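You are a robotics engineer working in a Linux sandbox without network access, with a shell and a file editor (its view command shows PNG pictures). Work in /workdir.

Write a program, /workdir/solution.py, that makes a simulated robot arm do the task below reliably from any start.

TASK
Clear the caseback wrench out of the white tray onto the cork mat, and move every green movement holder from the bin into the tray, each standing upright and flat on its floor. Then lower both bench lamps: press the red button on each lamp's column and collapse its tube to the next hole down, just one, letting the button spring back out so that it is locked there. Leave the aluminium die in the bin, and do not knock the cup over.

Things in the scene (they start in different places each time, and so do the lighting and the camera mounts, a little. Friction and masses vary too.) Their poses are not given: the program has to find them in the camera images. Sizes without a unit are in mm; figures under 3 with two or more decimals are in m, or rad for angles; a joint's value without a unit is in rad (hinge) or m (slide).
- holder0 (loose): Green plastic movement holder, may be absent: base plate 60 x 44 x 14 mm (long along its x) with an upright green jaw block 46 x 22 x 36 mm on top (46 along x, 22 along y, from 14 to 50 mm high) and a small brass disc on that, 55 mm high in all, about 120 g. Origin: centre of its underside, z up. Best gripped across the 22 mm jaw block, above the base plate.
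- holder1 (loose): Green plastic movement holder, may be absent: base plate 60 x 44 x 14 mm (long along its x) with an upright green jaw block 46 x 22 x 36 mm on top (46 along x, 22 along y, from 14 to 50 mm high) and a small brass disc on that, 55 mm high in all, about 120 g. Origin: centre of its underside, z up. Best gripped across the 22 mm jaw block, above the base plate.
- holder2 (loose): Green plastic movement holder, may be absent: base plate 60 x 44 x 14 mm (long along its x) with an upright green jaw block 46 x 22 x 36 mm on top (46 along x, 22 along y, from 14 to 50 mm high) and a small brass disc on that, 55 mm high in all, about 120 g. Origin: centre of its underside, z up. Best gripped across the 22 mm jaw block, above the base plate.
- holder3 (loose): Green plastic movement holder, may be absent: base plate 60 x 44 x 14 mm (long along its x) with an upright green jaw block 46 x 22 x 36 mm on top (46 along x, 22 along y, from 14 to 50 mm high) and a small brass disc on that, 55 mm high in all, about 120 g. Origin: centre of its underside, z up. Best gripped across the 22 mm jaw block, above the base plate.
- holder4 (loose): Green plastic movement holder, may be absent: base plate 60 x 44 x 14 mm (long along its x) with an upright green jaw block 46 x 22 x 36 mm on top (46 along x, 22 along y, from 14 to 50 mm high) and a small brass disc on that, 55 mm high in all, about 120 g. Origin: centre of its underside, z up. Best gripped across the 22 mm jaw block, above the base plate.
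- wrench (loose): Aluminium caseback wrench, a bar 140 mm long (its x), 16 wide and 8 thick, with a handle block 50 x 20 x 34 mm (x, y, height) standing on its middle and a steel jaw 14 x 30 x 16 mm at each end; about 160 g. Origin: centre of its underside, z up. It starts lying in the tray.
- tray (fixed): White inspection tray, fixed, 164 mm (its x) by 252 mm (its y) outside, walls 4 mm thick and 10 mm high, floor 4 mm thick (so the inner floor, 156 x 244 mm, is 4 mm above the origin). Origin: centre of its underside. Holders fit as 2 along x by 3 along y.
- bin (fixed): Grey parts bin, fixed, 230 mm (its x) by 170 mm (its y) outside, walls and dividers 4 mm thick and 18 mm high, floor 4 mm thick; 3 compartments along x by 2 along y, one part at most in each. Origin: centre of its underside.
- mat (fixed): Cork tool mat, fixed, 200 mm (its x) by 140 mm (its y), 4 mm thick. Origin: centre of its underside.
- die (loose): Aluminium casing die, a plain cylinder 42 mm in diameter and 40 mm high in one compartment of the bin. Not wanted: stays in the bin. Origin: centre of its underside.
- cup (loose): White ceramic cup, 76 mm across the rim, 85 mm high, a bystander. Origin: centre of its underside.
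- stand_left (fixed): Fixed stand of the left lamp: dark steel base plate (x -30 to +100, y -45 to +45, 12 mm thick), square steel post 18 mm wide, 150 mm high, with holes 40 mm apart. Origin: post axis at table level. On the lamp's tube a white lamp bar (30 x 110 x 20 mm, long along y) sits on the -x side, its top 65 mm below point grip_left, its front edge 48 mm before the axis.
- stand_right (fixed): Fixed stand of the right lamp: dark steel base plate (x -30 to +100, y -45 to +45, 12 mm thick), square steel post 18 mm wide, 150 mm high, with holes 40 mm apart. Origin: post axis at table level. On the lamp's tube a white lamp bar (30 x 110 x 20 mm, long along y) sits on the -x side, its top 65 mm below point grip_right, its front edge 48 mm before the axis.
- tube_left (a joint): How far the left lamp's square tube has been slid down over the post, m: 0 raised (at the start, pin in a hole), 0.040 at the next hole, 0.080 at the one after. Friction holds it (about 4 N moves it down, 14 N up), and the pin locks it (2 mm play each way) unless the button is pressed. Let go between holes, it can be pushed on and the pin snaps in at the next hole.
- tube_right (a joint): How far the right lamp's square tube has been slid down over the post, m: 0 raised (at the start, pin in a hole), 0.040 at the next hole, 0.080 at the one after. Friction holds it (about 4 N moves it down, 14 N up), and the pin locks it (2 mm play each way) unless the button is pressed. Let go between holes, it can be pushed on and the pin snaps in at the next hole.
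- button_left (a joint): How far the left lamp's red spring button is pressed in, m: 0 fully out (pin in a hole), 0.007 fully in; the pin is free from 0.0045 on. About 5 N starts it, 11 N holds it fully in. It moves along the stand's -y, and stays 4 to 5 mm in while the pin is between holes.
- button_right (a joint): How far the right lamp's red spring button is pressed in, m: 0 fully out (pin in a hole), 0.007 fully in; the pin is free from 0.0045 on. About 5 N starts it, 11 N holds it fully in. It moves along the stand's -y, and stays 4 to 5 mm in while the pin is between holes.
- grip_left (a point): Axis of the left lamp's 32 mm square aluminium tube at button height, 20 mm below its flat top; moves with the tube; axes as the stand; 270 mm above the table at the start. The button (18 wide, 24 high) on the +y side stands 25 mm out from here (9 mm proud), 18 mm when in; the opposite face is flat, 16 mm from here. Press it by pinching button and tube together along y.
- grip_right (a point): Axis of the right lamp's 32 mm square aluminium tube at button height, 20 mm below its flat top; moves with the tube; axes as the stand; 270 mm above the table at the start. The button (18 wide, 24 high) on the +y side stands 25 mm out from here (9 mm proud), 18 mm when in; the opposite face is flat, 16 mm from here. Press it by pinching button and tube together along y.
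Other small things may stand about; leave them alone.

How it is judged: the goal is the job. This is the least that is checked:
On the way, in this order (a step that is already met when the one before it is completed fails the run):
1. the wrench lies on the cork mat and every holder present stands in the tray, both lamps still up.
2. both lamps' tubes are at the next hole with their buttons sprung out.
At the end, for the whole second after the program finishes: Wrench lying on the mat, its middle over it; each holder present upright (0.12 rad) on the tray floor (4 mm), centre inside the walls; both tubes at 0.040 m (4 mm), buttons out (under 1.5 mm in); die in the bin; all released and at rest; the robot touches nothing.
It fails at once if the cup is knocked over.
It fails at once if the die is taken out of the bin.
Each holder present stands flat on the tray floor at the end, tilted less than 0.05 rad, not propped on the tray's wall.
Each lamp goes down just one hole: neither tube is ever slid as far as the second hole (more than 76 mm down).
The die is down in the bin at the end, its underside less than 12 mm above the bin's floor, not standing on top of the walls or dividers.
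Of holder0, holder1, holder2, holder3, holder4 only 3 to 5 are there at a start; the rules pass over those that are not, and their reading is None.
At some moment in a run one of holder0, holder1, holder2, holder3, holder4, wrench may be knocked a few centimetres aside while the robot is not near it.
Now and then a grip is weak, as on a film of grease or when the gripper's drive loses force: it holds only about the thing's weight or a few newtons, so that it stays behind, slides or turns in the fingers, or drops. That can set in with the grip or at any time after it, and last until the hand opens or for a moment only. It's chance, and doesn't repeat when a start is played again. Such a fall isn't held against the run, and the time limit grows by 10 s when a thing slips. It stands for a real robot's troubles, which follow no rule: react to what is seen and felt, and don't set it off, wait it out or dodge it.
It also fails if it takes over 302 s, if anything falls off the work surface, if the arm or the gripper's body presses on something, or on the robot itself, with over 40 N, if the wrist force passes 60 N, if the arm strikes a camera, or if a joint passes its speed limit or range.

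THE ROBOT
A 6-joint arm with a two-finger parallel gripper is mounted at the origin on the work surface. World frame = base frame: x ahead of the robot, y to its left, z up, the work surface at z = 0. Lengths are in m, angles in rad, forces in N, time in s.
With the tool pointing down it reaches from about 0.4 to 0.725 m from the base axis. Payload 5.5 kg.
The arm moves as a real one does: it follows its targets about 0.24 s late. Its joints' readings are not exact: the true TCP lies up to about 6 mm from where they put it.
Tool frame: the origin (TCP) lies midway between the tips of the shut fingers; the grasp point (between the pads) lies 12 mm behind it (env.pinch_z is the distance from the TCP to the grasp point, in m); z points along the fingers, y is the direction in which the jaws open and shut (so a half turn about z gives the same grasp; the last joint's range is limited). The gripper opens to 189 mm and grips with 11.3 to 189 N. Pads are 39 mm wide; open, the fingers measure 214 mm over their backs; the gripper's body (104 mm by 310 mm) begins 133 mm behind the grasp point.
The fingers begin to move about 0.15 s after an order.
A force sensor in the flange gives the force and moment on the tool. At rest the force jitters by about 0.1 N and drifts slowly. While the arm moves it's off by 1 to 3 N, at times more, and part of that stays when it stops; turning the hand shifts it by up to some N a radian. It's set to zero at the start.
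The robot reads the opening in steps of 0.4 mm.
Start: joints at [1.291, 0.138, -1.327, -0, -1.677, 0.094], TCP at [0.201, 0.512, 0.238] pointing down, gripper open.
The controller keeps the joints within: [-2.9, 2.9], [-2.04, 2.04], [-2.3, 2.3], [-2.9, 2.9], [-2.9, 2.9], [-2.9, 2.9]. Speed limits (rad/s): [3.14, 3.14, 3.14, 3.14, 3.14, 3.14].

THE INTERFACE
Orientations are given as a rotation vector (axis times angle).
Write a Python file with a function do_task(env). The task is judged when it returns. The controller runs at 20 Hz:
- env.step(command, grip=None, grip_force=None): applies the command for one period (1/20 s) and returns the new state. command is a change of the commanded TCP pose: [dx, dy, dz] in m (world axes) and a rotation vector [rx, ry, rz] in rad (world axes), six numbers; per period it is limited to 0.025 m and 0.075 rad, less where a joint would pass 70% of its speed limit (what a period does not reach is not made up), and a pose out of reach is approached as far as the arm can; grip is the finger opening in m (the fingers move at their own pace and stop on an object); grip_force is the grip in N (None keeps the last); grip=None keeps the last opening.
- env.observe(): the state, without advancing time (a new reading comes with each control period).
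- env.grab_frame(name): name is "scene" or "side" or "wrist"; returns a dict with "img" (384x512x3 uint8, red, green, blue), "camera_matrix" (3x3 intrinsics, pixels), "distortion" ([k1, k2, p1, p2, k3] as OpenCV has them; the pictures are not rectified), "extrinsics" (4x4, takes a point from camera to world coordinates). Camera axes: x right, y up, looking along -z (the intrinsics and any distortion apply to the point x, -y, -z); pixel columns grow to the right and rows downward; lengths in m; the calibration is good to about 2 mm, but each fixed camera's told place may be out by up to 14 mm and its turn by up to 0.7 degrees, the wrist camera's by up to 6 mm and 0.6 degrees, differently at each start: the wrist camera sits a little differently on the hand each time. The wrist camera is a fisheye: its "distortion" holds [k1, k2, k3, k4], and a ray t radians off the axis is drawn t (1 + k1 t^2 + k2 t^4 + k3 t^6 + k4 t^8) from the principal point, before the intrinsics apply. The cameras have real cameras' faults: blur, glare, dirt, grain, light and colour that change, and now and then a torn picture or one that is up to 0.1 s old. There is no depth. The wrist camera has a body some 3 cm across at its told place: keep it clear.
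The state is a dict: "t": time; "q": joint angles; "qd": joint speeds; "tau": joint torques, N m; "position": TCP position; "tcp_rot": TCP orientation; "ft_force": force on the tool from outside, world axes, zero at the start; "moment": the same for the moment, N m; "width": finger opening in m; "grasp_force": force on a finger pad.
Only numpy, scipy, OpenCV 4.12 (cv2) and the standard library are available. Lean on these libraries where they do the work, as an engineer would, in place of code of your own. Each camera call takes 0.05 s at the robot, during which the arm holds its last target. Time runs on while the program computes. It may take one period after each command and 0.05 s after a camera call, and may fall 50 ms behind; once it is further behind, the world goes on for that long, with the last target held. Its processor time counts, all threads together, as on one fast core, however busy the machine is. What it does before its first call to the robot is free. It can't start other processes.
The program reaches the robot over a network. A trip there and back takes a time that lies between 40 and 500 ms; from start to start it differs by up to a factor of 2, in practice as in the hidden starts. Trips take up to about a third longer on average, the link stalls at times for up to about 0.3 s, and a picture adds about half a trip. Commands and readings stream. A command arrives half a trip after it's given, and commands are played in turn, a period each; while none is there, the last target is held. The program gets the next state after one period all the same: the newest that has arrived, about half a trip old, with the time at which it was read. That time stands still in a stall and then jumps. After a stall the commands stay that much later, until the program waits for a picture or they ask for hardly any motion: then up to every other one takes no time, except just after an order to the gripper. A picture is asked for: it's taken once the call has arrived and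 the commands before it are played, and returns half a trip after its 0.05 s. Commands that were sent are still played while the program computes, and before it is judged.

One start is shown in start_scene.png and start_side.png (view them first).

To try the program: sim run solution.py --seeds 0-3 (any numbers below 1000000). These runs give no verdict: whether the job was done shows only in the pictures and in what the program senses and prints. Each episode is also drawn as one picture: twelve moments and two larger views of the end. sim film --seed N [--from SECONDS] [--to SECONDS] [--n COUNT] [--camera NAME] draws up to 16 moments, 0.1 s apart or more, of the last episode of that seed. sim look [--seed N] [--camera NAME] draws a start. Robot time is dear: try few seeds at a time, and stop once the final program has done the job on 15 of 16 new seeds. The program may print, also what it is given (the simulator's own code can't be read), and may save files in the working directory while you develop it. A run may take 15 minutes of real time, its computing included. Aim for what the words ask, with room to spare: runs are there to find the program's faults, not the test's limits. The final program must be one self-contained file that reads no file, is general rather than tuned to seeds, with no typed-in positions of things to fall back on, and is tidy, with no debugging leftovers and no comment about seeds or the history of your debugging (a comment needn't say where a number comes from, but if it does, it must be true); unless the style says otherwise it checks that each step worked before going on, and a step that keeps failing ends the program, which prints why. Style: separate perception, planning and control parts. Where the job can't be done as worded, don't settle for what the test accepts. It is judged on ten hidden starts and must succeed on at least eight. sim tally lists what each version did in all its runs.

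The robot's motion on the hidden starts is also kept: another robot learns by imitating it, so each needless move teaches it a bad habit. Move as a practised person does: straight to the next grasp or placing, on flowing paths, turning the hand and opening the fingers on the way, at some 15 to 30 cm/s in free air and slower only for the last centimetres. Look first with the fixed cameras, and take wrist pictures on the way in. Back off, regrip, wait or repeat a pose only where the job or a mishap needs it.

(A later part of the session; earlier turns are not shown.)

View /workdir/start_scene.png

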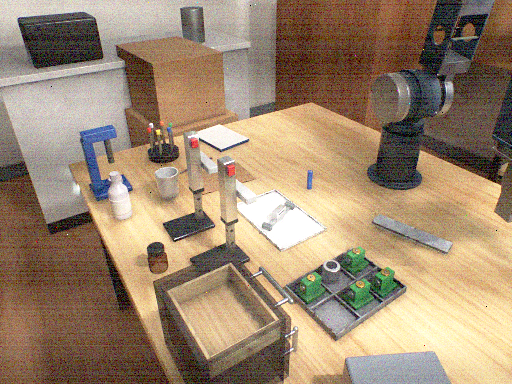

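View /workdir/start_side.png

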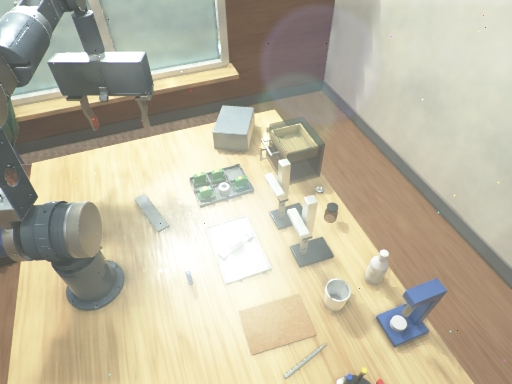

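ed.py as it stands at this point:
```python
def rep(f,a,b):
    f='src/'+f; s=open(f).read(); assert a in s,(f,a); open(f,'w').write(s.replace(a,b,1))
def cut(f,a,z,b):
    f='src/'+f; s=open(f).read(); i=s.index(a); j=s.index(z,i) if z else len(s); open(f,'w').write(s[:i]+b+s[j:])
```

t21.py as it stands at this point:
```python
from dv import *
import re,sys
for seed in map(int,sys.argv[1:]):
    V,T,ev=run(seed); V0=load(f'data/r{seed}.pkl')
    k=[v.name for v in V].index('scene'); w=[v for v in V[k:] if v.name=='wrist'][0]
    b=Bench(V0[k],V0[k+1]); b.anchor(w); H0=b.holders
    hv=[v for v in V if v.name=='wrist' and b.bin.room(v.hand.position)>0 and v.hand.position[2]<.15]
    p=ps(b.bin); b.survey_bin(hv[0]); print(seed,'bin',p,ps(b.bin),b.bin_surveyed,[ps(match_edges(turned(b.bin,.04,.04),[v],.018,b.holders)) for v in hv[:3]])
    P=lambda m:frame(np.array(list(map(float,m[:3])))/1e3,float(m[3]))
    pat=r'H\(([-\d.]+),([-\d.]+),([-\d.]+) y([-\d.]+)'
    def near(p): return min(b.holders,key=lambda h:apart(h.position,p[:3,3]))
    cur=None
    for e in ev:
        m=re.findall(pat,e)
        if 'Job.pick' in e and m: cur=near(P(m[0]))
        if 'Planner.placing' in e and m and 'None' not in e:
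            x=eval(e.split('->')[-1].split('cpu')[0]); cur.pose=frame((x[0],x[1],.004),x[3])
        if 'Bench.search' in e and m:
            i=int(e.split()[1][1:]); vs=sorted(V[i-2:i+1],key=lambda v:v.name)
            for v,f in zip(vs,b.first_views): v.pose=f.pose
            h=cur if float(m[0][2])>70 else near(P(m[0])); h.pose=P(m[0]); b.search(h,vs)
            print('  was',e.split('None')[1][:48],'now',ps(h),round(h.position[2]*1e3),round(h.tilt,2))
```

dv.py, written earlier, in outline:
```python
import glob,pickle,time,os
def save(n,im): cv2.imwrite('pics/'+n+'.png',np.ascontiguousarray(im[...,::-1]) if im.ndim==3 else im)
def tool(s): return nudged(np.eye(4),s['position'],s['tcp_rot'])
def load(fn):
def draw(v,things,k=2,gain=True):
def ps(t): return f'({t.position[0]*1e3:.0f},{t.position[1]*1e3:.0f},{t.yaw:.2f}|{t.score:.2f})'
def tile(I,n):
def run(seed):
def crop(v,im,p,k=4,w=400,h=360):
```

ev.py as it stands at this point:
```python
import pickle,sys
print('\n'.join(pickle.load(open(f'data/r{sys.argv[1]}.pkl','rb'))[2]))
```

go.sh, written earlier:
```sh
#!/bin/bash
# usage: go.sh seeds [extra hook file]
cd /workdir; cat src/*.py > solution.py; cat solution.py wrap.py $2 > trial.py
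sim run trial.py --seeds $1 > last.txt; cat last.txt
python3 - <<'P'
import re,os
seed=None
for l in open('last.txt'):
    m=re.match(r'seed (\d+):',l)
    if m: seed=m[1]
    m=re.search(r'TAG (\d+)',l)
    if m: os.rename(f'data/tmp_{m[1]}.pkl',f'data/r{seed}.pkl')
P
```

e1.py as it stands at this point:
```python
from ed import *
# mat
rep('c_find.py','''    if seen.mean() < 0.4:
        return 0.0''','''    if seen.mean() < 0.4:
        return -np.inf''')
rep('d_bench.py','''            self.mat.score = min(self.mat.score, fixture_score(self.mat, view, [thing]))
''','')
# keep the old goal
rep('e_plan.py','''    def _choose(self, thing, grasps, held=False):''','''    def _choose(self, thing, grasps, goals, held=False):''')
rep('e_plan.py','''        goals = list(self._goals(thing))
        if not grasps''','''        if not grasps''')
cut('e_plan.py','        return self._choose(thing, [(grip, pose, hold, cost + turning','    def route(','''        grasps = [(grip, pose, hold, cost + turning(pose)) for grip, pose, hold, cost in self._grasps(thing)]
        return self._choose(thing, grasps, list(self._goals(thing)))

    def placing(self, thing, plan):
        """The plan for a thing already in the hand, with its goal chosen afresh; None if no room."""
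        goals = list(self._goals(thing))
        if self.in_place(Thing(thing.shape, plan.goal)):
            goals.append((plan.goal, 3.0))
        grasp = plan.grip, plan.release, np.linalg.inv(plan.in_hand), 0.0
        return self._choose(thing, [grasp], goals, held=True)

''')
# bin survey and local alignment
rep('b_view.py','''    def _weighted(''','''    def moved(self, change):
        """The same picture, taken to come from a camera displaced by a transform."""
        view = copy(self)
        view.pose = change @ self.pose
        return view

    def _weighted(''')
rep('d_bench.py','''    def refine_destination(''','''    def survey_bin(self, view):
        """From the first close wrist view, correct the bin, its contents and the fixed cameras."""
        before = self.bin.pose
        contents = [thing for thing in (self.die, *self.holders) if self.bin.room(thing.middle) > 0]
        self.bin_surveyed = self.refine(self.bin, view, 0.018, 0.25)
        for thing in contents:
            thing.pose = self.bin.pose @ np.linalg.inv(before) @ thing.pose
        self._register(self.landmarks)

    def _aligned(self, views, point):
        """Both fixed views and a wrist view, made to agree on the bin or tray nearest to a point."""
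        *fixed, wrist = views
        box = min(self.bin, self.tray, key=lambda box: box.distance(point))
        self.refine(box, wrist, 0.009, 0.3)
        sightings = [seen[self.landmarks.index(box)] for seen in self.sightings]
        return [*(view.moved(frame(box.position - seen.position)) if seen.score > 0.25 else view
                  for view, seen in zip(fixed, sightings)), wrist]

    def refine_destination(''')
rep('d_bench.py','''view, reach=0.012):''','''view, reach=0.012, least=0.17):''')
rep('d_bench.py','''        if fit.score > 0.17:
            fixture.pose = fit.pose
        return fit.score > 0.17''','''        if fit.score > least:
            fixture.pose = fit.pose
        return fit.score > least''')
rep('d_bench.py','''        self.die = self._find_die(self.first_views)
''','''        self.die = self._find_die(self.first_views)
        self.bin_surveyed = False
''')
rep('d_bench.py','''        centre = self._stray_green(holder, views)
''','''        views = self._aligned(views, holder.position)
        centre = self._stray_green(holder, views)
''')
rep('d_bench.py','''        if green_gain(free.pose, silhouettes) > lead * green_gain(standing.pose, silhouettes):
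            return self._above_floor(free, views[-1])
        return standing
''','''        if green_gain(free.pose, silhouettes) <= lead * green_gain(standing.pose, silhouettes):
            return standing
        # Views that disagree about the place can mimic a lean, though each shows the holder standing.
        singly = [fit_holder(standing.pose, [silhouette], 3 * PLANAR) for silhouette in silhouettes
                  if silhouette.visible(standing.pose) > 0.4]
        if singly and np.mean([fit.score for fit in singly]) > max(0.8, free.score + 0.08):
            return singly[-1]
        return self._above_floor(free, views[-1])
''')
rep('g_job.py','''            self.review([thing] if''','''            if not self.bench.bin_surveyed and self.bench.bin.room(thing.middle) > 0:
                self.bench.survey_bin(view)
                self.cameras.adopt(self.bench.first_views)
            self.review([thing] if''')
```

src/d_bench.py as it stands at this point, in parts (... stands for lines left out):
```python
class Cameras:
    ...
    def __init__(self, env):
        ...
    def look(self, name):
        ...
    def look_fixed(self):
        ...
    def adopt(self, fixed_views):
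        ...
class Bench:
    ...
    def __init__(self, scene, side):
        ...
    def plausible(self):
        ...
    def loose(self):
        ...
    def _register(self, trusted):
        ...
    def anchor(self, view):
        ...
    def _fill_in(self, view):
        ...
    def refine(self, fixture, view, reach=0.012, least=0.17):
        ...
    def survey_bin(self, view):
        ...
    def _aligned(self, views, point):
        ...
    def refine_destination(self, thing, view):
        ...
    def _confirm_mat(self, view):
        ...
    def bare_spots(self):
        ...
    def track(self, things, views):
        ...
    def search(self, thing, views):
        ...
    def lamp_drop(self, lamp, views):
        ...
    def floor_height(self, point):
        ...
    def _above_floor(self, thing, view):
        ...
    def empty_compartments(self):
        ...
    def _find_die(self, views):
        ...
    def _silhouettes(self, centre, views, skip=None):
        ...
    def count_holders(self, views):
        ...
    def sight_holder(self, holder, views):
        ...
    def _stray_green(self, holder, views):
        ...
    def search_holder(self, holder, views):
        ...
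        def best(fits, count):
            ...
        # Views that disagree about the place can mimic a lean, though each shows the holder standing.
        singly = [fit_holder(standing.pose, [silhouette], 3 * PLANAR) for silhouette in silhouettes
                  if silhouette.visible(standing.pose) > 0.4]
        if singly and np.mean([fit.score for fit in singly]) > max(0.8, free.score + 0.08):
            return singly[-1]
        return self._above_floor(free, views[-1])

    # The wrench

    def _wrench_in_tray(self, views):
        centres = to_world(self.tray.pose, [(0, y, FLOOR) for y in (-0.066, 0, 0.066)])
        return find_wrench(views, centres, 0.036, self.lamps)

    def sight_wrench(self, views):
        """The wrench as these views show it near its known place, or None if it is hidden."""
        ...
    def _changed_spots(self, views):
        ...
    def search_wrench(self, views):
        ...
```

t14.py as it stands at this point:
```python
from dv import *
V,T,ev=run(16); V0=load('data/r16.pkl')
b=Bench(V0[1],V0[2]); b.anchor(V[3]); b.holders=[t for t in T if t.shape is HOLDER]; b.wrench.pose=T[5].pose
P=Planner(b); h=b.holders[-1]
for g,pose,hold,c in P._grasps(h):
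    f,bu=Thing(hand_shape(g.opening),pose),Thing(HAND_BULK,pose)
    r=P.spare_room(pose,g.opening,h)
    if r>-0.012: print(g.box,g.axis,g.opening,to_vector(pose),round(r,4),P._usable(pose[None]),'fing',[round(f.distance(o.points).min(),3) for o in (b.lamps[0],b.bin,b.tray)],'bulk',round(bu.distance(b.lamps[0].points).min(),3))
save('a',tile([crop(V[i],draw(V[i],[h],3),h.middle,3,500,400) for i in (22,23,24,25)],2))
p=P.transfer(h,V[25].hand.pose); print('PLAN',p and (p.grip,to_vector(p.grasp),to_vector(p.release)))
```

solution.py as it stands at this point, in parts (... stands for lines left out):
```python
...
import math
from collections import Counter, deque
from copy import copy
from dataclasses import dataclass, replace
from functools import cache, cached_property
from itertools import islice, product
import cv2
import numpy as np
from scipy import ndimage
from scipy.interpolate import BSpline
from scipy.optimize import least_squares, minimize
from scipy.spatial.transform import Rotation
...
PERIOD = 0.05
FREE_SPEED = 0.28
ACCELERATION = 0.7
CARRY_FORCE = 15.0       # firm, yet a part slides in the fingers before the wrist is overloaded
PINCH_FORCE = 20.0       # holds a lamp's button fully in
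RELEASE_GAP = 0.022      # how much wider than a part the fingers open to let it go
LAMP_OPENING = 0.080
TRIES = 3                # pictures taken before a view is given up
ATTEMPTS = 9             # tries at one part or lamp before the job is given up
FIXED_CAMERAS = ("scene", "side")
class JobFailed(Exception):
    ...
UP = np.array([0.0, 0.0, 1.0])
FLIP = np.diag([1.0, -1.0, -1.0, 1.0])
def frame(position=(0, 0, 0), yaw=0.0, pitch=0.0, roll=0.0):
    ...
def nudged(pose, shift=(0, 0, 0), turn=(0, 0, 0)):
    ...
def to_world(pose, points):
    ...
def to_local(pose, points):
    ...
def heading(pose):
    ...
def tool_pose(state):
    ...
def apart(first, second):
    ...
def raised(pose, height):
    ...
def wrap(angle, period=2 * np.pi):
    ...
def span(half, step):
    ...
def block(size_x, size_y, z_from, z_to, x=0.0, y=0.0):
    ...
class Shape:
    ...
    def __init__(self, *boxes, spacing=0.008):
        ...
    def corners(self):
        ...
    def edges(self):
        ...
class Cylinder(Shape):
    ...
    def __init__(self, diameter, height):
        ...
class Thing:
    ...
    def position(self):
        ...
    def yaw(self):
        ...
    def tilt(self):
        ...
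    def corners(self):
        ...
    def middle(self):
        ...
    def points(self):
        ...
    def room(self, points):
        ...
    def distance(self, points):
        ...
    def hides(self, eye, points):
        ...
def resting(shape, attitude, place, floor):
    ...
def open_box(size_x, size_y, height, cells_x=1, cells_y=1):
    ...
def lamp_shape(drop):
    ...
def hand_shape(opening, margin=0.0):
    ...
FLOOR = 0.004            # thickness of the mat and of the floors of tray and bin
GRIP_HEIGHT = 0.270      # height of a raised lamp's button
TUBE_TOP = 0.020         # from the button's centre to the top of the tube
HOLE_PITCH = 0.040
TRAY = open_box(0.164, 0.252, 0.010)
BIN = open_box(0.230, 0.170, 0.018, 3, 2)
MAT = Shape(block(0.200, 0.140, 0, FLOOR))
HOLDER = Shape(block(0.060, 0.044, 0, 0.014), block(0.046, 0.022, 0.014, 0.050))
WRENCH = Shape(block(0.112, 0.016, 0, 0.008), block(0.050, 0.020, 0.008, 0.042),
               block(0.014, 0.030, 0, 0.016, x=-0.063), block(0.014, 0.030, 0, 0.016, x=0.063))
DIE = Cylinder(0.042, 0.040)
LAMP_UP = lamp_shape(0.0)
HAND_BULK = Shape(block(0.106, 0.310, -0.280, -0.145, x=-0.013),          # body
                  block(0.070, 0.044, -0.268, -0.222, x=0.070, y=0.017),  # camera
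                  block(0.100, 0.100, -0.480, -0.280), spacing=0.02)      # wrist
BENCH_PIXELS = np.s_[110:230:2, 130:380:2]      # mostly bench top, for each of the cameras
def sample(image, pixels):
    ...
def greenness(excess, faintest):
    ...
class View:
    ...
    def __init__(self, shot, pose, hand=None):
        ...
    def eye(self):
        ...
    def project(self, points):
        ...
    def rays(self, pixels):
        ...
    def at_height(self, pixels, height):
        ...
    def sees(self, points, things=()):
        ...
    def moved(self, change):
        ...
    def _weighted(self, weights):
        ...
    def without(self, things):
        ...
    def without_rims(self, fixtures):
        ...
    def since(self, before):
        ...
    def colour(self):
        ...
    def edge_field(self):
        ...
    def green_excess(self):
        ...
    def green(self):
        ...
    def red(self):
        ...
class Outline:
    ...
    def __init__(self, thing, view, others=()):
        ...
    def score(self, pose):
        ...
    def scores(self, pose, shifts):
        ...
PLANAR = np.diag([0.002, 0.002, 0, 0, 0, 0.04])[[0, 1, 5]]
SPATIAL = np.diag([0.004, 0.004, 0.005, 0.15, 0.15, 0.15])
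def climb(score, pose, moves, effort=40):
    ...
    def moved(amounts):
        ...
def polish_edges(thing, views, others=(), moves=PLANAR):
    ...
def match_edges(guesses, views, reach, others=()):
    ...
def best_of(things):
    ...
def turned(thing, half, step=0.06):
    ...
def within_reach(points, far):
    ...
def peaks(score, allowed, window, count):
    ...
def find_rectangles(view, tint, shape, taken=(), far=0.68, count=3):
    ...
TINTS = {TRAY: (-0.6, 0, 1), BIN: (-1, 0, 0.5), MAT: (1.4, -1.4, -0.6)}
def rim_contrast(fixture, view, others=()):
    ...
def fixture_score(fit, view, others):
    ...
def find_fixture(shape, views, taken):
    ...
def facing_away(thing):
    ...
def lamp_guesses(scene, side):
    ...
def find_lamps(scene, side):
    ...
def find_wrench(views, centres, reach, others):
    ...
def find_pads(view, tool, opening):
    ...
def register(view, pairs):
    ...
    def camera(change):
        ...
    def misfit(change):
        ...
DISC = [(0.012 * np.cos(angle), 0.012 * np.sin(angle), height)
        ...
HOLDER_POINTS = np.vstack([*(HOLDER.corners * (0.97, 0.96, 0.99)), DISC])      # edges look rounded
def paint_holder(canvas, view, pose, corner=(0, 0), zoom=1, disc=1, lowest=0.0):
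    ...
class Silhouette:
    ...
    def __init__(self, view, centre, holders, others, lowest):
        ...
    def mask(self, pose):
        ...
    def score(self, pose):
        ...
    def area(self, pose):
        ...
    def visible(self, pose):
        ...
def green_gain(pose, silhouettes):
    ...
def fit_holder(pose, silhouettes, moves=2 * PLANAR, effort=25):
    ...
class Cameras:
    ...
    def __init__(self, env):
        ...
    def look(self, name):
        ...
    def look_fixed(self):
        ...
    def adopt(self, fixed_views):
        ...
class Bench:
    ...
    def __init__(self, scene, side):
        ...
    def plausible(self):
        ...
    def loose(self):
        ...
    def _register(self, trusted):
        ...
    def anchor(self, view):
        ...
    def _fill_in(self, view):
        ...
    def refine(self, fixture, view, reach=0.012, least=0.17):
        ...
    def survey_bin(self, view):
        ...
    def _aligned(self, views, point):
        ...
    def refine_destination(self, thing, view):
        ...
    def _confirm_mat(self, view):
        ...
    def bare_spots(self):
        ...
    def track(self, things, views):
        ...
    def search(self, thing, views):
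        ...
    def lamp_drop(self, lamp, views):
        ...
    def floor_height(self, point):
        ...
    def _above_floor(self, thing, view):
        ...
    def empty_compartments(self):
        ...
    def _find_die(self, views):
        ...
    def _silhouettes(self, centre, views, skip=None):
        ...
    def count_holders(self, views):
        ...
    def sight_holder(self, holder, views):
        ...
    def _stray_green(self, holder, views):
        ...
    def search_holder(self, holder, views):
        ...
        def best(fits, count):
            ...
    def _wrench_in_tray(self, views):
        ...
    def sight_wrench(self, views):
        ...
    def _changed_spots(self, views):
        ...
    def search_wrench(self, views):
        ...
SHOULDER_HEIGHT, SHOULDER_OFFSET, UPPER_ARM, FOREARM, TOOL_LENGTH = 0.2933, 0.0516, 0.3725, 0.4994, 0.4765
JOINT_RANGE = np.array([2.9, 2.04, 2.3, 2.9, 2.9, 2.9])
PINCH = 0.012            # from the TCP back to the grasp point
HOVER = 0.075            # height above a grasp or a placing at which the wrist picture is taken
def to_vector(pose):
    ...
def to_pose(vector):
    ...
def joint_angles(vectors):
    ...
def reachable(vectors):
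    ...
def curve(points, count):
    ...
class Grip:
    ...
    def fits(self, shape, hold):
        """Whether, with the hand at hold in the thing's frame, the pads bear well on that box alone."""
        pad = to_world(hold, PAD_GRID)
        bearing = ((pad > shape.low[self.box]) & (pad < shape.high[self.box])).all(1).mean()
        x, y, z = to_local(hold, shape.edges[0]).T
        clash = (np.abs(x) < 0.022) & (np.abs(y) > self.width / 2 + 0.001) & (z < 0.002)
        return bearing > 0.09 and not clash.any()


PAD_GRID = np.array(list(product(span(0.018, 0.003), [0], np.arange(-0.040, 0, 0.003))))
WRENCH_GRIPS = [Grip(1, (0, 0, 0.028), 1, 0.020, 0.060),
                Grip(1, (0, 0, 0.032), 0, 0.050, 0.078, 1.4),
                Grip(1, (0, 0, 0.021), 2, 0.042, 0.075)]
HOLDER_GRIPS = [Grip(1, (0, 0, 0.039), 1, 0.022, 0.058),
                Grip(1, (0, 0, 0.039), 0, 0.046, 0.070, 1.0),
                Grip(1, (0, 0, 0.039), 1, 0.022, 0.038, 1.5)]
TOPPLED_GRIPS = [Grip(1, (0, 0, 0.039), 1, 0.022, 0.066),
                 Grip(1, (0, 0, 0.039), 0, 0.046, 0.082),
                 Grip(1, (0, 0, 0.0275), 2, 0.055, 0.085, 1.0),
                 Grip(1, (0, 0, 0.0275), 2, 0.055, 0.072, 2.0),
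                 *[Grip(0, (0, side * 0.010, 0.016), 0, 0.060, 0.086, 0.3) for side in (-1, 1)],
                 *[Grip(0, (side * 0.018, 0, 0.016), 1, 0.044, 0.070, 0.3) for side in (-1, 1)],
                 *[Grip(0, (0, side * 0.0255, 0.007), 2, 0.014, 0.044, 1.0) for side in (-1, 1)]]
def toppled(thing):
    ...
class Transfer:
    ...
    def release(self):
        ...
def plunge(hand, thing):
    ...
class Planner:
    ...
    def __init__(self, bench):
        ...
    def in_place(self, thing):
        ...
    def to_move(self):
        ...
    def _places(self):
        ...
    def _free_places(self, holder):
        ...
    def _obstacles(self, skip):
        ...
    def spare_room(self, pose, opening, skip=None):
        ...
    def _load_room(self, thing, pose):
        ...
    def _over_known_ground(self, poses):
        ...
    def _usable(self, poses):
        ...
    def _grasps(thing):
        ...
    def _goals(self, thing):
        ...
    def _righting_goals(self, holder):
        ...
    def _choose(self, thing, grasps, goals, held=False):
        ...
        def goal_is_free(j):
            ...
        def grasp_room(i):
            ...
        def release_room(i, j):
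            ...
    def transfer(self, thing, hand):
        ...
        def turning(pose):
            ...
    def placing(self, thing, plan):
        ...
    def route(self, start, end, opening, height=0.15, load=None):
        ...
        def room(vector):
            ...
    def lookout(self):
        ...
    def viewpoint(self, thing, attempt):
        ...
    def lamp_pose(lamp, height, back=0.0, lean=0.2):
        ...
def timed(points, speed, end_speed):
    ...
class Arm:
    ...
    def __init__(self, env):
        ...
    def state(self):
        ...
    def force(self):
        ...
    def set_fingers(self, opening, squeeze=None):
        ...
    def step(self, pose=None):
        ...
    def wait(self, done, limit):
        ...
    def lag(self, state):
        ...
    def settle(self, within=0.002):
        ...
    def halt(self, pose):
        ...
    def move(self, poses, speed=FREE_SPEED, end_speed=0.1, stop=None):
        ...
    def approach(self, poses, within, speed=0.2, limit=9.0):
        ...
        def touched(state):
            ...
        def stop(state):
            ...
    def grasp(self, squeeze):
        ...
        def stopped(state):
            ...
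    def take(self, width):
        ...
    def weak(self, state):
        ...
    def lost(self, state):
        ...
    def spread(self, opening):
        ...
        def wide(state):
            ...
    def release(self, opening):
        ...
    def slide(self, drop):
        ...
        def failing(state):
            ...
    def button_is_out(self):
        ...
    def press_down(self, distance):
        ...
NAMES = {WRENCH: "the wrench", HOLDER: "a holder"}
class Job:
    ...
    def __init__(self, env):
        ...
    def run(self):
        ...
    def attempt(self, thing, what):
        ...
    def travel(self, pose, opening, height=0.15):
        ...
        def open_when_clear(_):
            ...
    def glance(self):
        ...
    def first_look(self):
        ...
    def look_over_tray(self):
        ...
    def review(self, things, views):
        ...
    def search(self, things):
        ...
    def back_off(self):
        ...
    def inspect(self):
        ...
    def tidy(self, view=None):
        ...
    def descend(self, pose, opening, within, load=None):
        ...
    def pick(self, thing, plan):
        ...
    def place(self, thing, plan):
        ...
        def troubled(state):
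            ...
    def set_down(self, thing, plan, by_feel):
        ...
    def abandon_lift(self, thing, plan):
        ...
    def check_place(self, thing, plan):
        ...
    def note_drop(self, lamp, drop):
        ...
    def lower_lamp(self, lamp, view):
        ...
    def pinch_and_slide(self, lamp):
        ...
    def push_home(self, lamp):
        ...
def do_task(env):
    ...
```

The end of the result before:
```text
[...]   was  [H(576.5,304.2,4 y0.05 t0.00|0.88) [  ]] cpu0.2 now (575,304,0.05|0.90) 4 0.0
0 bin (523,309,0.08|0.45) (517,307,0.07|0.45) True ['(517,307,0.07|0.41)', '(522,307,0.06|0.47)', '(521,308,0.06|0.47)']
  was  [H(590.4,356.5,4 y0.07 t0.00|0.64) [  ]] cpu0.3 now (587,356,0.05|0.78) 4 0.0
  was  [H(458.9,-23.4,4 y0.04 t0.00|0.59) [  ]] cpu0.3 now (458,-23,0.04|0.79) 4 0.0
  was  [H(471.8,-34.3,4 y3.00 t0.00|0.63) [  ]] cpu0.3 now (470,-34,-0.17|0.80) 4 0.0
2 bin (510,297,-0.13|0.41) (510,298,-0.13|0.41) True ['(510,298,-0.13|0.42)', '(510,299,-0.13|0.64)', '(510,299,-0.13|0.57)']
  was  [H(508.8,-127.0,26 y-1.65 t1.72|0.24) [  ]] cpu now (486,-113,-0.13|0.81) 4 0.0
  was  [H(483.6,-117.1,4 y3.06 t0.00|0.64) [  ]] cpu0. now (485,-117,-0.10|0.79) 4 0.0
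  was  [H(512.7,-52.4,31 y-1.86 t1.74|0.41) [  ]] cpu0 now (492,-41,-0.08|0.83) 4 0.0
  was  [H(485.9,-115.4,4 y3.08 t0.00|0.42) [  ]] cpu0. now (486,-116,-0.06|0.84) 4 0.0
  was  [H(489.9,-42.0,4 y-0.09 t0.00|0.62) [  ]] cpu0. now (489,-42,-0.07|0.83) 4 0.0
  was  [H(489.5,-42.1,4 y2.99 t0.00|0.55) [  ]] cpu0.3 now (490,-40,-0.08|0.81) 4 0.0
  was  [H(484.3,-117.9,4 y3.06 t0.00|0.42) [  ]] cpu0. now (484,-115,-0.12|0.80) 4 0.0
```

```bash
cd /workdir && cat > e1.py <<'E'
from ed import *
cut('d_bench.py','        if green_gain(free.pose, silhouettes) <= lead','\n    # The wrench','''        if green_gain(free.pose, silhouettes) > lead * green_gain(standing.pose, silhouettes):
            return self._above_floor(free, views[-1])
        return standing
''')
E
python3 e1.py; python3 t21.py 308 2 0 16 | head -24
```

```text
308 bin (497,257,0.06|0.49) (490,266,0.07|0.49) True ['(490,266,0.07|0.51)', '(495,266,0.08|0.74)', '(495,266,0.08|0.74)']
  was  [H(431.2,281.2,22 y-2.61 t0.76|0.75) [  ]] cpu1 now (419,304,0.06|0.90) 4 0.0
  was  [H(417.4,279.2,36 y3.03 t1.63|0.63) [  ]] cpu0. now (418,303,0.04|0.92) 4 0.0
  was  [H(417.1,300.3,60 y-3.13 t2.68|0.68) [  ]] cpu1 now (418,302,0.07|0.92) 4 0.0
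  was  [H(424.7,275.8,36 y3.09 t1.70|0.65) [  ]] cpu0. now (417,301,0.02|0.92) 4 0.0
  was  [H(420.0,276.5,35 y3.03 t1.61|0.62) [  ]] cpu1. now (418,301,0.02|0.90) 4 0.0
2 bin (510,297,-0.13|0.41) (510,298,-0.13|0.41) True ['(510,298,-0.13|0.42)', '(510,299,-0.13|0.64)', '(510,299,-0.13|0.57)']
  was  [H(508.8,-127.0,26 y-1.65 t1.72|0.24) [  ]] cpu now (486,-113,-0.13|0.81) 4 0.0
  was  [H(483.6,-117.1,4 y3.06 t0.00|0.64) [  ]] cpu0. now (485,-117,-0.10|0.79) 4 0.0
  was  [H(512.7,-52.4,31 y-1.86 t1.74|0.41) [  ]] cpu0 now (492,-41,-0.08|0.83) 4 0.0
  was  [H(485.9,-115.4,4 y3.08 t0.00|0.42) [  ]] cpu0. now (486,-116,-0.06|0.84) 4 0.0
  was  [H(489.9,-42.0,4 y-0.09 t0.00|0.62) [  ]] cpu0. now (489,-42,-0.07|0.83) 4 0.0
  was  [H(489.5,-42.1,4 y2.99 t0.00|0.55) [  ]] cpu0.3 now (490,-40,-0.08|0.81) 4 0.0
  was  [H(484.3,-117.9,4 y3.06 t0.00|0.42) [  ]] cpu0. now (484,-115,-0.12|0.80) 4 0.0
0 bin (523,309,0.08|0.45) (517,307,0.07|0.45) True ['(517,307,0.07|0.41)', '(522,307,0.06|0.47)', '(521,308,0.06|0.47)']
  was  [H(590.4,356.5,4 y0.07 t0.00|0.64) [  ]] cpu0.3 now (587,356,0.05|0.78) 4 0.0
  was  [H(458.9,-23.4,4 y0.04 t0.00|0.59) [  ]] cpu0.3 now (458,-23,0.04|0.79) 4 0.0
  was  [H(471.8,-34.3,4 y3.00 t0.00|0.63) [  ]] cpu0.3 now (470,-34,-0.17|0.80) 4 0.0
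16 bin (513,261,0.11|0.53) (514,262,0.11|0.53) True ['(514,262,0.11|0.35)', '(513,262,0.10|0.48)', '(514,262,0.10|0.35)']
  was  [H(585.4,185.9,59 y3.13 t2.83|0.75) [  ]] cpu1. now (584,190,0.00|0.72) 59 2.77
  was  [H(593.5,159.2,29 y0.20 t1.87|0.86) [  ]] cpu1. now (593,160,0.19|0.82) 28 1.86
  was  [H(593.5,159.8,29 y0.19 t1.84|0.86) [  ]] cpu1. now (593,160,-2.98|0.84) 28 1.84
  was  [H(593.5,159.2,27 y0.19 t1.83|0.84) [  ]] cpu0. now (592,160,0.20|0.79) 26 1.86
  was  [H(593.5,159.9,29 y0.19 t1.86|0.86) [  ]] cpu1. now (593,160,0.17|0.83) 28 1.85
```

```bash
cd /workdir && cat > t22.py <<'E'
from dv import *
V,T,ev=run(311); V0=load('data/r311.pkl')
b=Bench(V0[1],V0[2])
def show(v):
    for g in find_rectangles(v,TINTS[MAT],MAT,b.landmarks):
        f=match_edges(turned(g,.06),[v],.012,b.landmarks); print(v.name,ps(f),round(rim_contrast(f,v,b.landmarks),3))
for v in (V0[2],V0[1],V[4]): show(v)
v=V[4]; W=Thing(WRENCH,frame((.4855,-.3277,.083),-.39)); m=Thing(MAT,frame((.490,-.332,0),.15),.4)
for dx in (-.006,-.003,0,.003): print(dx,[round(rim_contrast(Thing(MAT,nudged(m.pose,(dx,dy,0))),v,[W]),2) for dy in (-.004,0,.004)])
E
python3 t22.py; ./go.sh 308,311 | grep -v peaks; for s in 308 311; do python3 ev.py $s | grep -E "search|halt|pick|None  cpu0.00" | cut -c1-190; done
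```

```text
side (477,-325,0.13|0.40) 0.119
side (355,-340,0.10|0.14) 0.012
side (348,-500,-0.30|0.01) -inf
scene (465,-346,-0.19|0.09) 0.11
scene (479,-321,0.12|0.21) -inf
scene (421,-428,1.13|0.25) 0.032
wrist (487,-421,1.24|0.09) -0.086
wrist (525,-372,-0.11|0.08) -0.016
wrist (543,-225,1.19|0.11) -0.048
-0.006 [-inf, -inf, -inf]
-0.003 [-inf, -inf, -inf]
0 [-inf, -inf, -inf]
0.003 [-inf, -inf, -inf]
seed 308: ran (53.53 s, 1.38 s of it while the program computed)
  printed:
    Not where it was: a holder
    Done: wrench on the mat, 3 holders in the tray, lamps seen 41 and 40 mm down
    DONE
    TAG 10525470 holders 3 picks 4 searches 1 halts 0
seed 311: ran (84.79 s, 2.16 s of it while the program computed)
  printed:
    Not where it was: a holder
    Done: wrench on the mat, 5 holders in the tray, lamps seen 39 and 39 mm down
    DONE
    TAG 10758966 holders 5 picks 7 searches 1 halts 0
seed 308 drawn, picture: /workdir/pics/film_75_308.png
seed 311 drawn, picture: /workdir/pics/film_75_311.png
2 run
6.82 f3 Job.pick [W(503.2,-55.5,4 y1.05 t0.00|0.34) ax0 [0.503, -0.055, 0.024, -0.518, 0.0, 0.0]->[0.518, -0.319, 0.024, -1.604, 0.0, 0.0]] => True  cpu0.07
16.01 f5 Job.pick [H(572.5,224.7,4 y0.11 t0.00|0.00) ax1 [0.573, 0.225, 0.031, 0.106, -0.08, 0.0]->[0.508, -0.108, 0.031, -0.015, -0.08, 0.0]] => True  cpu0.05
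23.85 f7 Job.pick [H(423.9,217.7,4 y0.08 t0.00|0.00) ax1 [0.424, 0.218, 0.031, 0.084, 0.0, 0.0]->[0.506, -0.03, 0.031, 0.019, 0.0, 0.0]] => True  cpu0.05
31.49 f9 Job.pick [H(415.9,303.4,4 y0.04 t0.00|0.00) ax1 [0.416, 0.303, 0.031, 0.04, 0.0, 0.0]->[0.504, 0.046, 0.031, -0.003, 0.0, 0.0]] => True  cpu0.06
52.17 f17 Bench.search [H(503.8,51.1,4 y-0.01 t0.00|0.00) [  ]] => None [H(476.9,22.0,4 y-0.01 t0.00|0.88) [  ]] cpu0.29
4.81 f3 Bench.sight_wrench [[]] => None  cpu0.00
7.14 f3 Job.pick [W(493.2,-75.6,4 y0.95 t0.00|0.31) ax1 [0.496, -0.071, 0.021, 0.946, -0.48, 0.0]->[0.489, -0.33, 0.021, -0.392, -0.48, 0.0]] => True  cpu0.08
16.39 f5 Job.pick [H(559.0,252.8,4 y-0.14 t0.00|0.00) ax1 [0.559, 0.253, 0.031, -0.135, 0.0, 0.0]->[0.462, -0.101, 0.031, 0.069, 0.0, 0.0]] => True  cpu0.06
24.72 f7 Job.pick [H(567.9,337.6,4 y-0.16 t0.00|0.00) ax1 [0.568, 0.338, 0.031, -0.156, 0.0, 0.0]->[0.455, -0.031, 0.031, 0.059, 0.0, 0.0]] => True  cpu0.05
32.60 f9 Job.pick [H(408.3,264.5,4 y-0.17 t0.00|0.00) ax1 [0.408, 0.265, 0.031, -0.166, 0.0, 0.0]->[0.528, -0.026, 0.031, 0.04, 0.0, 0.0]] => True  cpu0.05
40.37 f14 Bench.search [H(526.3,-98.2,4 y0.05 t0.00|0.00) [  ]] => None [H(516.0,-110.7,4 y-0.08 t0.00|0.86) [  ]] cpu0.30
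41.88 f14 Job.pick [H(494.7,348.7,4 y-0.09 t0.00|0.00) ax1 [0.495, 0.349, 0.031, -0.091, 0.0, 0.0]->[0.524, -0.02, 0.031, 0.027, 0.0, 0.0]] => True  cpu0.05
50.10 f16 Job.pick [H(419.8,358.6,4 y-0.09 t0.00|0.00) ax1 [0.42, 0.359, 0.031, -0.088, 0.0, 0.0]->[0.448, 0.05, 0.031, 0.046, 0.0, 0.0]] => True  cpu0.05
64.84 f22 Job.pick [H(516.1,-117.1,4 y-0.11 t0.00|0.86) ax1 [0.517, -0.117, 0.031, -0.114, -0.08, -0.0]->[0.532, -0.099, 0.031, 0.044, -0.08, 0.0]] => True  cpu0.07
```

```bash
cd /workdir && cat > t23.py <<'E'
from dv import *
V,T,ev=run(16); V0=load('data/r16.pkl')
b=Bench(V0[1],V0[2]); b.anchor(V[3]); b.holders=[t for t in T if t.shape is HOLDER]; b.wrench.pose=T[5].pose
P=Planner(b); h=b.holders[-1]; G=list(P._goals(h))
for g,pose,hold,c in P._grasps(h):
    r=P.spare_room(pose,g.opening,h)
    if r>-0.004 and P._usable(pose[None])[0]:
        print(g.opening,to_vector(pose),round(r,4))
        for goal,c in G[-6:]:
            R=goal@hold; print('    ',to_vector(R),P._usable(R[None]),round(P.spare_room(R,g.width+RELEASE_GAP,h),4))
E
python3 t23.py | head -40; awk 'length>110{print FNR": "length}' solution.py; sed -n '/^# The job/,$p' solution.py
```

```text
0.072 [ 0.6038  0.1372  0.0183  0.2105 -0.45   -0.    ] -0.0039
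     [ 0.3642 -0.0327  0.0156 -0.1819 -0.3461  0.2973] [False] -0.0131
     [ 0.3551 -0.0237  0.0156  2.9597 -0.3461  0.2973] [False] -0.0131
     [ 0.37    0.0889  0.0156  0.1431 -0.3461  0.2973] [False] -0.0131
     [ 0.3584  0.0945  0.0156 -2.9985 -0.3461  0.2973] [False] -0.0131
     [ 0.3672  0.028   0.0156 -0.0161 -0.3461  0.2973] [False] -0.0131
     [ 0.3567  0.0354  0.0156  3.1255 -0.3461  0.2973] [False] -0.0131
0.072 [ 0.6038  0.1372  0.0223  0.2105 -0.45   -0.    ] -0.0039
     [ 0.3646 -0.0328  0.0196 -0.1819 -0.3461  0.2973] [False] -0.0091
     [ 0.3547 -0.0236  0.0196  2.9597 -0.3461  0.2973] [False] -0.0091
     [ 0.3703  0.0889  0.0196  0.1431 -0.3461  0.2973] [False] -0.0091
     [ 0.3581  0.0945  0.0196 -2.9985 -0.3461  0.2973] [False] -0.0091
     [ 0.3675  0.028   0.0196 -0.0161 -0.3461  0.2973] [False] -0.0091
     [ 0.3563  0.0354  0.0196  3.1255 -0.3461  0.2973] [False] -0.0091
# The job
# ---------------------------------------------------------------------------------------------

NAMES = {WRENCH: "the wrench", HOLDER: "a holder"}


class Job:
    """Runs the steps in order, checking each."""

    def __init__(self, env):
        self.arm, self.cameras = Arm(env), Cameras(env)
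        for _ in range(TRIES):
            self.bench = Bench(*self.cameras.look_fixed())
            if self.bench.plausible:
                break
        if len(self.bench.lamps) < 2:
            raise JobFailed("the fixed cameras do not show two lamps")
        self.planner = Planner(self.bench)
        self.attempts = Counter()
        self.drops = dict.fromkeys(self.bench.lamps, 0.0)
        self.locked, self.pushed_home = set(), set()

    def run(self):
        """The lamps are left alone until a look confirms that everything else is in place."""
        self.tidy(self.first_look())
        view = self.look_over_tray()
        while self.planner.to_move():
            self.tidy()
            view = self.look_over_tray()
        while len(self.locked) < len(self.bench.lamps) or self.planner.to_move():
            for lamp in self.bench.lamps:
                while lamp not in self.locked:
                    self.lower_lamp(lamp, view)
                    view = None
            self.tidy()
            self.inspect()
        drops = " and ".join(f"{1000 * drop:.0f}" for drop in self.drops.values())
        print(f"Done: wrench on the mat, {len(self.bench.holders)} holders in the tray, "
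              f"lamps seen {drops} mm down")

    def attempt(self, thing, what):
        self.attempts[thing] += 1
        if self.attempts[thing] > ATTEMPTS:
            raise JobFailed(f"{what} has failed {ATTEMPTS} times")

    # Looking

    def travel(self, pose, opening, height=0.15):
        """Take the empty hand to a pose, setting the fingers on the way, and look from there."""
        arm = self.arm
        if apart(pose[:3, 3], arm.target[:3, 3]) < 0.05:
            height = pose[2, 3]

        def open_when_clear(_):
            if arm.target[2, 3] > 0.085:
                arm.set_fingers(opening)

        route = self.planner.route(arm.target, pose, min(opening, arm.opening), height)
        arm.move(route, stop=open_when_clear)
        arm.set_fingers(opening)
        return self.glance()

    def glance(self):
        self.arm.settle(0.018)
        return self.cameras.look("wrist")

    def first_look(self):
        """Go in above the wrench, high enough to clear the lamps, and anchor the map from there."""
        wrench = self.bench.wrench
        plan = self.planner.transfer(wrench, self.arm.target)
        vector = to_vector(plan.grasp) if plan else np.r_[wrench.position, 0, 0, 0]
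        vector[2:4] = 0.17, np.clip(vector[3], -0.8, 0.8)
        view = self.travel(to_pose(vector), (plan.grip if plan else WRENCH_GRIPS[0]).opening, 0.21)
        for _ in range(TRIES):
            if self.bench.anchor(view):
                self.cameras.adopt(self.bench.first_views)
                return view
            view = self.cameras.look("wrist")
        raise JobFailed("the wrist camera does not show the tray where the fixed cameras do")

    def look_over_tray(self):
        """On the way to the first lamp, check the wrench, the holders and the emptied bin."""
        bench = self.bench
        view = self.travel(self.planner.lookout(), LAMP_OPENING, 0.2)
        bench.count_holders([view])
        if hidden := self.review(bench.loose, [view]):
            self.review(hidden, self.cameras.look_fixed())
        return view

    def review(self, things, views):
        """Check things against new pictures and search for any that moved; returns the hidden ones."""
        moved, hidden = self.bench.track(things, views)
        if moved:
            print("Not where it was:", ", ".join(NAMES[thing.shape] for thing in moved))
            self.search(moved)
        return hidden

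    def search(self, things):
        views = [*self.cameras.look_fixed(), self.cameras.look("wrist")]
        for thing in things:
            self.bench.search(thing, views)

    def back_off(self):
        """Lift the open hand clear of whatever it was working on."""
        height = self.arm.target[2, 3]
        rise = (GRIP_HEIGHT + 0.04 if height > 0.2 else 0.13) - height
        if rise > 0.005:
            self.arm.move([raised(self.arm.target, rise)])
        self.arm.settle(0.01)

    def inspect(self):
        """Step back and check the lamps and all loose things with the fixed cameras."""
        self.back_off()
        views = self.cameras.look_fixed()
        for lamp in self.bench.lamps:
            self.note_drop(lamp, self.bench.lamp_drop(lamp, views))
            # A tube that has withstood a push is trusted over small errors in the pictures.
            allowed = 0.012 if lamp in self.pushed_home else 0.0035
            if not -0.012 < HOLE_PITCH - self.drops[lamp] < allowed:
                self.locked.discard(lamp)
        self.review(self.bench.loose, views)

    # The wrench and the holders

    def tidy(self, view=None):
        """Move things until the wrench is on the mat and every holder stands in the tray."""
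        while things := self.planner.to_move():
            if things[0].shape is WRENCH:
                things = things[:1]
            plans = ((thing, self.planner.transfer(thing, self.arm.target)) for thing in things)
            thing, plan = next((pair for pair in plans if pair[1]), (things[0], None))
            name = NAMES[thing.shape]
            self.attempt(thing, f"moving {name}" if plan else f"finding a safe way to move {name}")
            if plan is None:
                view = self.travel(self.planner.viewpoint(thing, self.attempts[thing]), LAMP_OPENING)
                self.bench.search(thing, [*self.cameras.look_fixed(), view])
                view = None
                continue
            view = view or self.travel(raised(plan.grasp, HOVER), plan.grip.opening)
            if not self.bench.bin_surveyed and self.bench.bin.room(thing.middle) > 0:
                self.bench.survey_bin(view)
                self.cameras.adopt(self.bench.first_views)
            self.review([thing] if thing.shape is WRENCH else self.bench.holders, [view])
            view = None
            plan = thing in self.planner.to_move() and self.planner.transfer(thing, self.arm.target)
            if plan and self.pick(thing, plan):
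                self.place(thing, plan)

    def descend(self, pose, opening, within, load=None):
        """Come down from a hover; True if nothing stopped the hand."""
        start = self.arm.target
        return self.arm.approach(self.planner.route(start, pose, opening, start[2, 3] - 0.012, load), within)

    def pick(self, thing, plan):
        """Grasp a thing from the hover above it, by feel if it leans; True if it is in the hand."""
        arm, grip = self.arm, plan.grip
        arm.spread(grip.opening)
        if thing.tilt > 0.03:
            there = (self.descend(raised(plan.grasp, 0.027), grip.opening, 0.01)
                     and arm.approach([plan.grasp], 0.003, speed=0.009, limit=6.0))
        else:
            there = self.descend(plan.grasp, grip.opening, 0.03)
        if there and arm.take(grip.width):
            return True
        print("Could not grasp", NAMES[thing.shape])
        arm.release(grip.opening)
        self.back_off()
        self.search([thing])
        return False

    def place(self, thing, plan):
        """Carry a grasped thing to its place and set it down; look for it if it may have strayed."""
        arm, grip = self.arm, plan.grip
        put_back = replace(plan, goal=thing.pose)

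        def troubled(state):
            return arm.lost(state) or (arm.slipped and apart(arm.target[:3, 3], plan.grasp[:3, 3]) < 0.01)

        route = self.planner.route(arm.target, raised(plan.release, HOVER), grip.width, load=thing)
        if arm.move(route, stop=troubled):
            leaning = thing.tilt > 0.03
            if not toppled(thing):
                plan = self.check_place(thing, plan) or put_back
            sure = not arm.lost(arm.state) and self.set_down(thing, plan, leaning or arm.slipped)
        else:
            plan = put_back
            sure = not arm.lost(arm.state) and self.abandon_lift(thing, plan)
        dropped = arm.lost(arm.state)
        if dropped or arm.slipped:
            print("Lost hold of" if dropped else "Weak grip on", NAMES[thing.shape])
        thing.pose = tool_pose(arm.state) @ plan.in_hand if dropped else plan.goal
        arm.release(grip.opening if dropped else arm.state["width"] + RELEASE_GAP)
        if dropped or thing.tilt > 0.03 or not sure:
            self.back_off()
            self.search([thing])

    def set_down(self, thing, plan, by_feel):
        """Lower a held thing to its goal; True if there is no doubt that it stands there."""
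        arm = self.arm
        thing.pose = arm.target @ plan.in_hand
        if not by_feel:
            return self.descend(plan.release, plan.grip.width, 0.008, thing) and not arm.slipped
        above = raised(plan.release, plunge(plan.release, Thing(thing.shape, plan.goal)))
        if self.descend(above, plan.grip.width, 0.01, thing):
            arm.approach([plan.release], 0.003, speed=0.018, limit=6.0)
        return False

    def abandon_lift(self, thing, plan):
        """Put back a thing whose grip gave way as the lift began; True if it never left its place."""
        arm = self.arm
        if arm.target[2, 3] < plan.grasp[2, 3] + 0.015:
            arm.halt(plan.grasp)
            return arm.approach([plan.grasp], 0.003)
        # The fingers may yet slide off the thing and shut, so stop where they would clear it.
        above = raised(plan.grasp, plunge(plan.grasp, thing))
        arm.halt(above)
        if not arm.wait(arm.lost, 0.8):
            arm.approach([plan.grasp], 0.003, speed=0.018, limit=6.0)
        return False

    def check_place(self, thing, plan):
        """Look at the destination from above it; the plan as it should now be, or None if no room."""
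        bench = self.bench
        view = self.glance()
        thing.pose = view.hand.pose @ plan.in_hand
        if not self.arm.weak(self.arm.state):
            bench.refine_destination(thing, view)
            self.review([other for other in bench.holders
                         if other is not thing and apart(other.position, thing.position) < 0.2], [view])
        return self.planner.placing(thing, plan)

    # The lamps

    def note_drop(self, lamp, drop):
        self.drops[lamp], lamp.shape = drop, lamp_shape(drop)

    def lower_lamp(self, lamp, view):
        """One try at bringing a lamp's tube to the next hole and locking it there."""
        self.attempt(lamp, "locking a lamp at its next hole")
        if view is None:
            view = self.travel(self.planner.lamp_pose(lamp, GRIP_HEIGHT + 0.055, 0.04), LAMP_OPENING, 0.32)
        for _ in range(TRIES):
            if self.bench.refine(lamp, view):
                break
            view = self.cameras.look("wrist")
        just_short = -0.002 < HOLE_PITCH - self.drops[lamp] < 0.008
        if self.push_home(lamp) if just_short else self.pinch_and_slide(lamp):
            self.note_drop(lamp, HOLE_PITCH)
            self.locked.add(lamp)
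        else:
            print("A lamp has not locked yet")
            self.inspect()

    def pinch_and_slide(self, lamp):
        """Press the button, slide the tube to the hole and let go; True if the button sprang out."""
        arm, height = self.arm, GRIP_HEIGHT - self.drops[lamp]
        back = 0.6 * apart(arm.target[:3, 3], lamp.position)
        path = [self.planner.lamp_pose(lamp, height + 0.01, back), self.planner.lamp_pose(lamp, height)]
        arm.spread(LAMP_OPENING)
        if not arm.approach(path, 0.006):
            return False
        locked = (0.030 < arm.grasp(PINCH_FORCE) < 0.043 and not arm.weak(arm.state)
                  and arm.slide(HOLE_PITCH - self.drops[lamp]) and arm.button_is_out())
        arm.release(LAMP_OPENING)
        return locked

    def push_home(self, lamp):
        """Push on a tube that is just short of the hole; True if its pin snapped in and stopped it."""
        arm, top = self.arm, GRIP_HEIGHT + TUBE_TOP - self.drops[lamp]
        above = self.planner.lamp_pose(lamp, top + 0.028, -0.008)
        arm.set_fingers(0.0)
        arm.approach([raised(above, 0.03), above], 0.002)
        stopped = arm.press_down(HOLE_PITCH - self.drops[lamp] + 0.022)
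        arm.move([above])
        arm.set_fingers(LAMP_OPENING)
        if stopped:
            self.pushed_home.add(lamp)
        return stopped


def do_task(env):
    try:
        Job(env).run()
    except JobFailed as reason:
        print("Stopped:", reason)
```

```bash
cd /workdir && python3 - <<'E'
from ed import *
rep('e_plan.py','''                 Grip(1, (0, 0, 0.0275), 2, 0.055, 0.072, 2.0),
''','')
E
cat src/*.py > solution.py; md5sum solution.py; sim run solution.py --seeds 400-403 | tee w1.txt | grep -v drawn
```

```text
0ea592745226ff825880597d8daafaa9  solution.py
seed 400: ran (52.28 s, 2.77 s of it while the program computed)
  peaks (forces smoothed over 0.04 s; joint_speed as a share of its limit): {'wrist_N': 23.63, 'joint_speed': 0.29}
  printed:
    Not where it was: a holder
    Done: wrench on the mat, 3 holders in the tray, lamps seen 42 and 39 mm down
seed 401: ran (77.09 s, 3.74 s of it while the program computed)
  peaks (forces smoothed over 0.04 s; joint_speed as a share of its limit): {'wrist_N': 23.95, 'joint_speed': 0.24}
  printed:
    Not where it was: a holder
    Done: wrench on the mat, 5 holders in the tray, lamps seen 43 and 41 mm down
seed 402: ran (67.11 s, 2.29 s of it while the program computed)
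  peaks (forces smoothed over 0.04 s; joint_speed as a share of its limit): {'wrist_N': 23.27, 'joint_speed': 0.21}
  printed:
    Done: wrench on the mat, 5 holders in the tray, lamps seen 42 and 40 mm down
seed 403: ran (55.6 s, 2.28 s of it while the program computed)
  peaks (forces smoothed over 0.04 s; joint_speed as a share of its limit): {'wrist_N': 24.8, 'joint_speed': 0.25}
  printed:
    Not where it was: a holder
    Done: wrench on the mat, 3 holders in the tray, lamps seen 40 and 41 mm down
4 run
```

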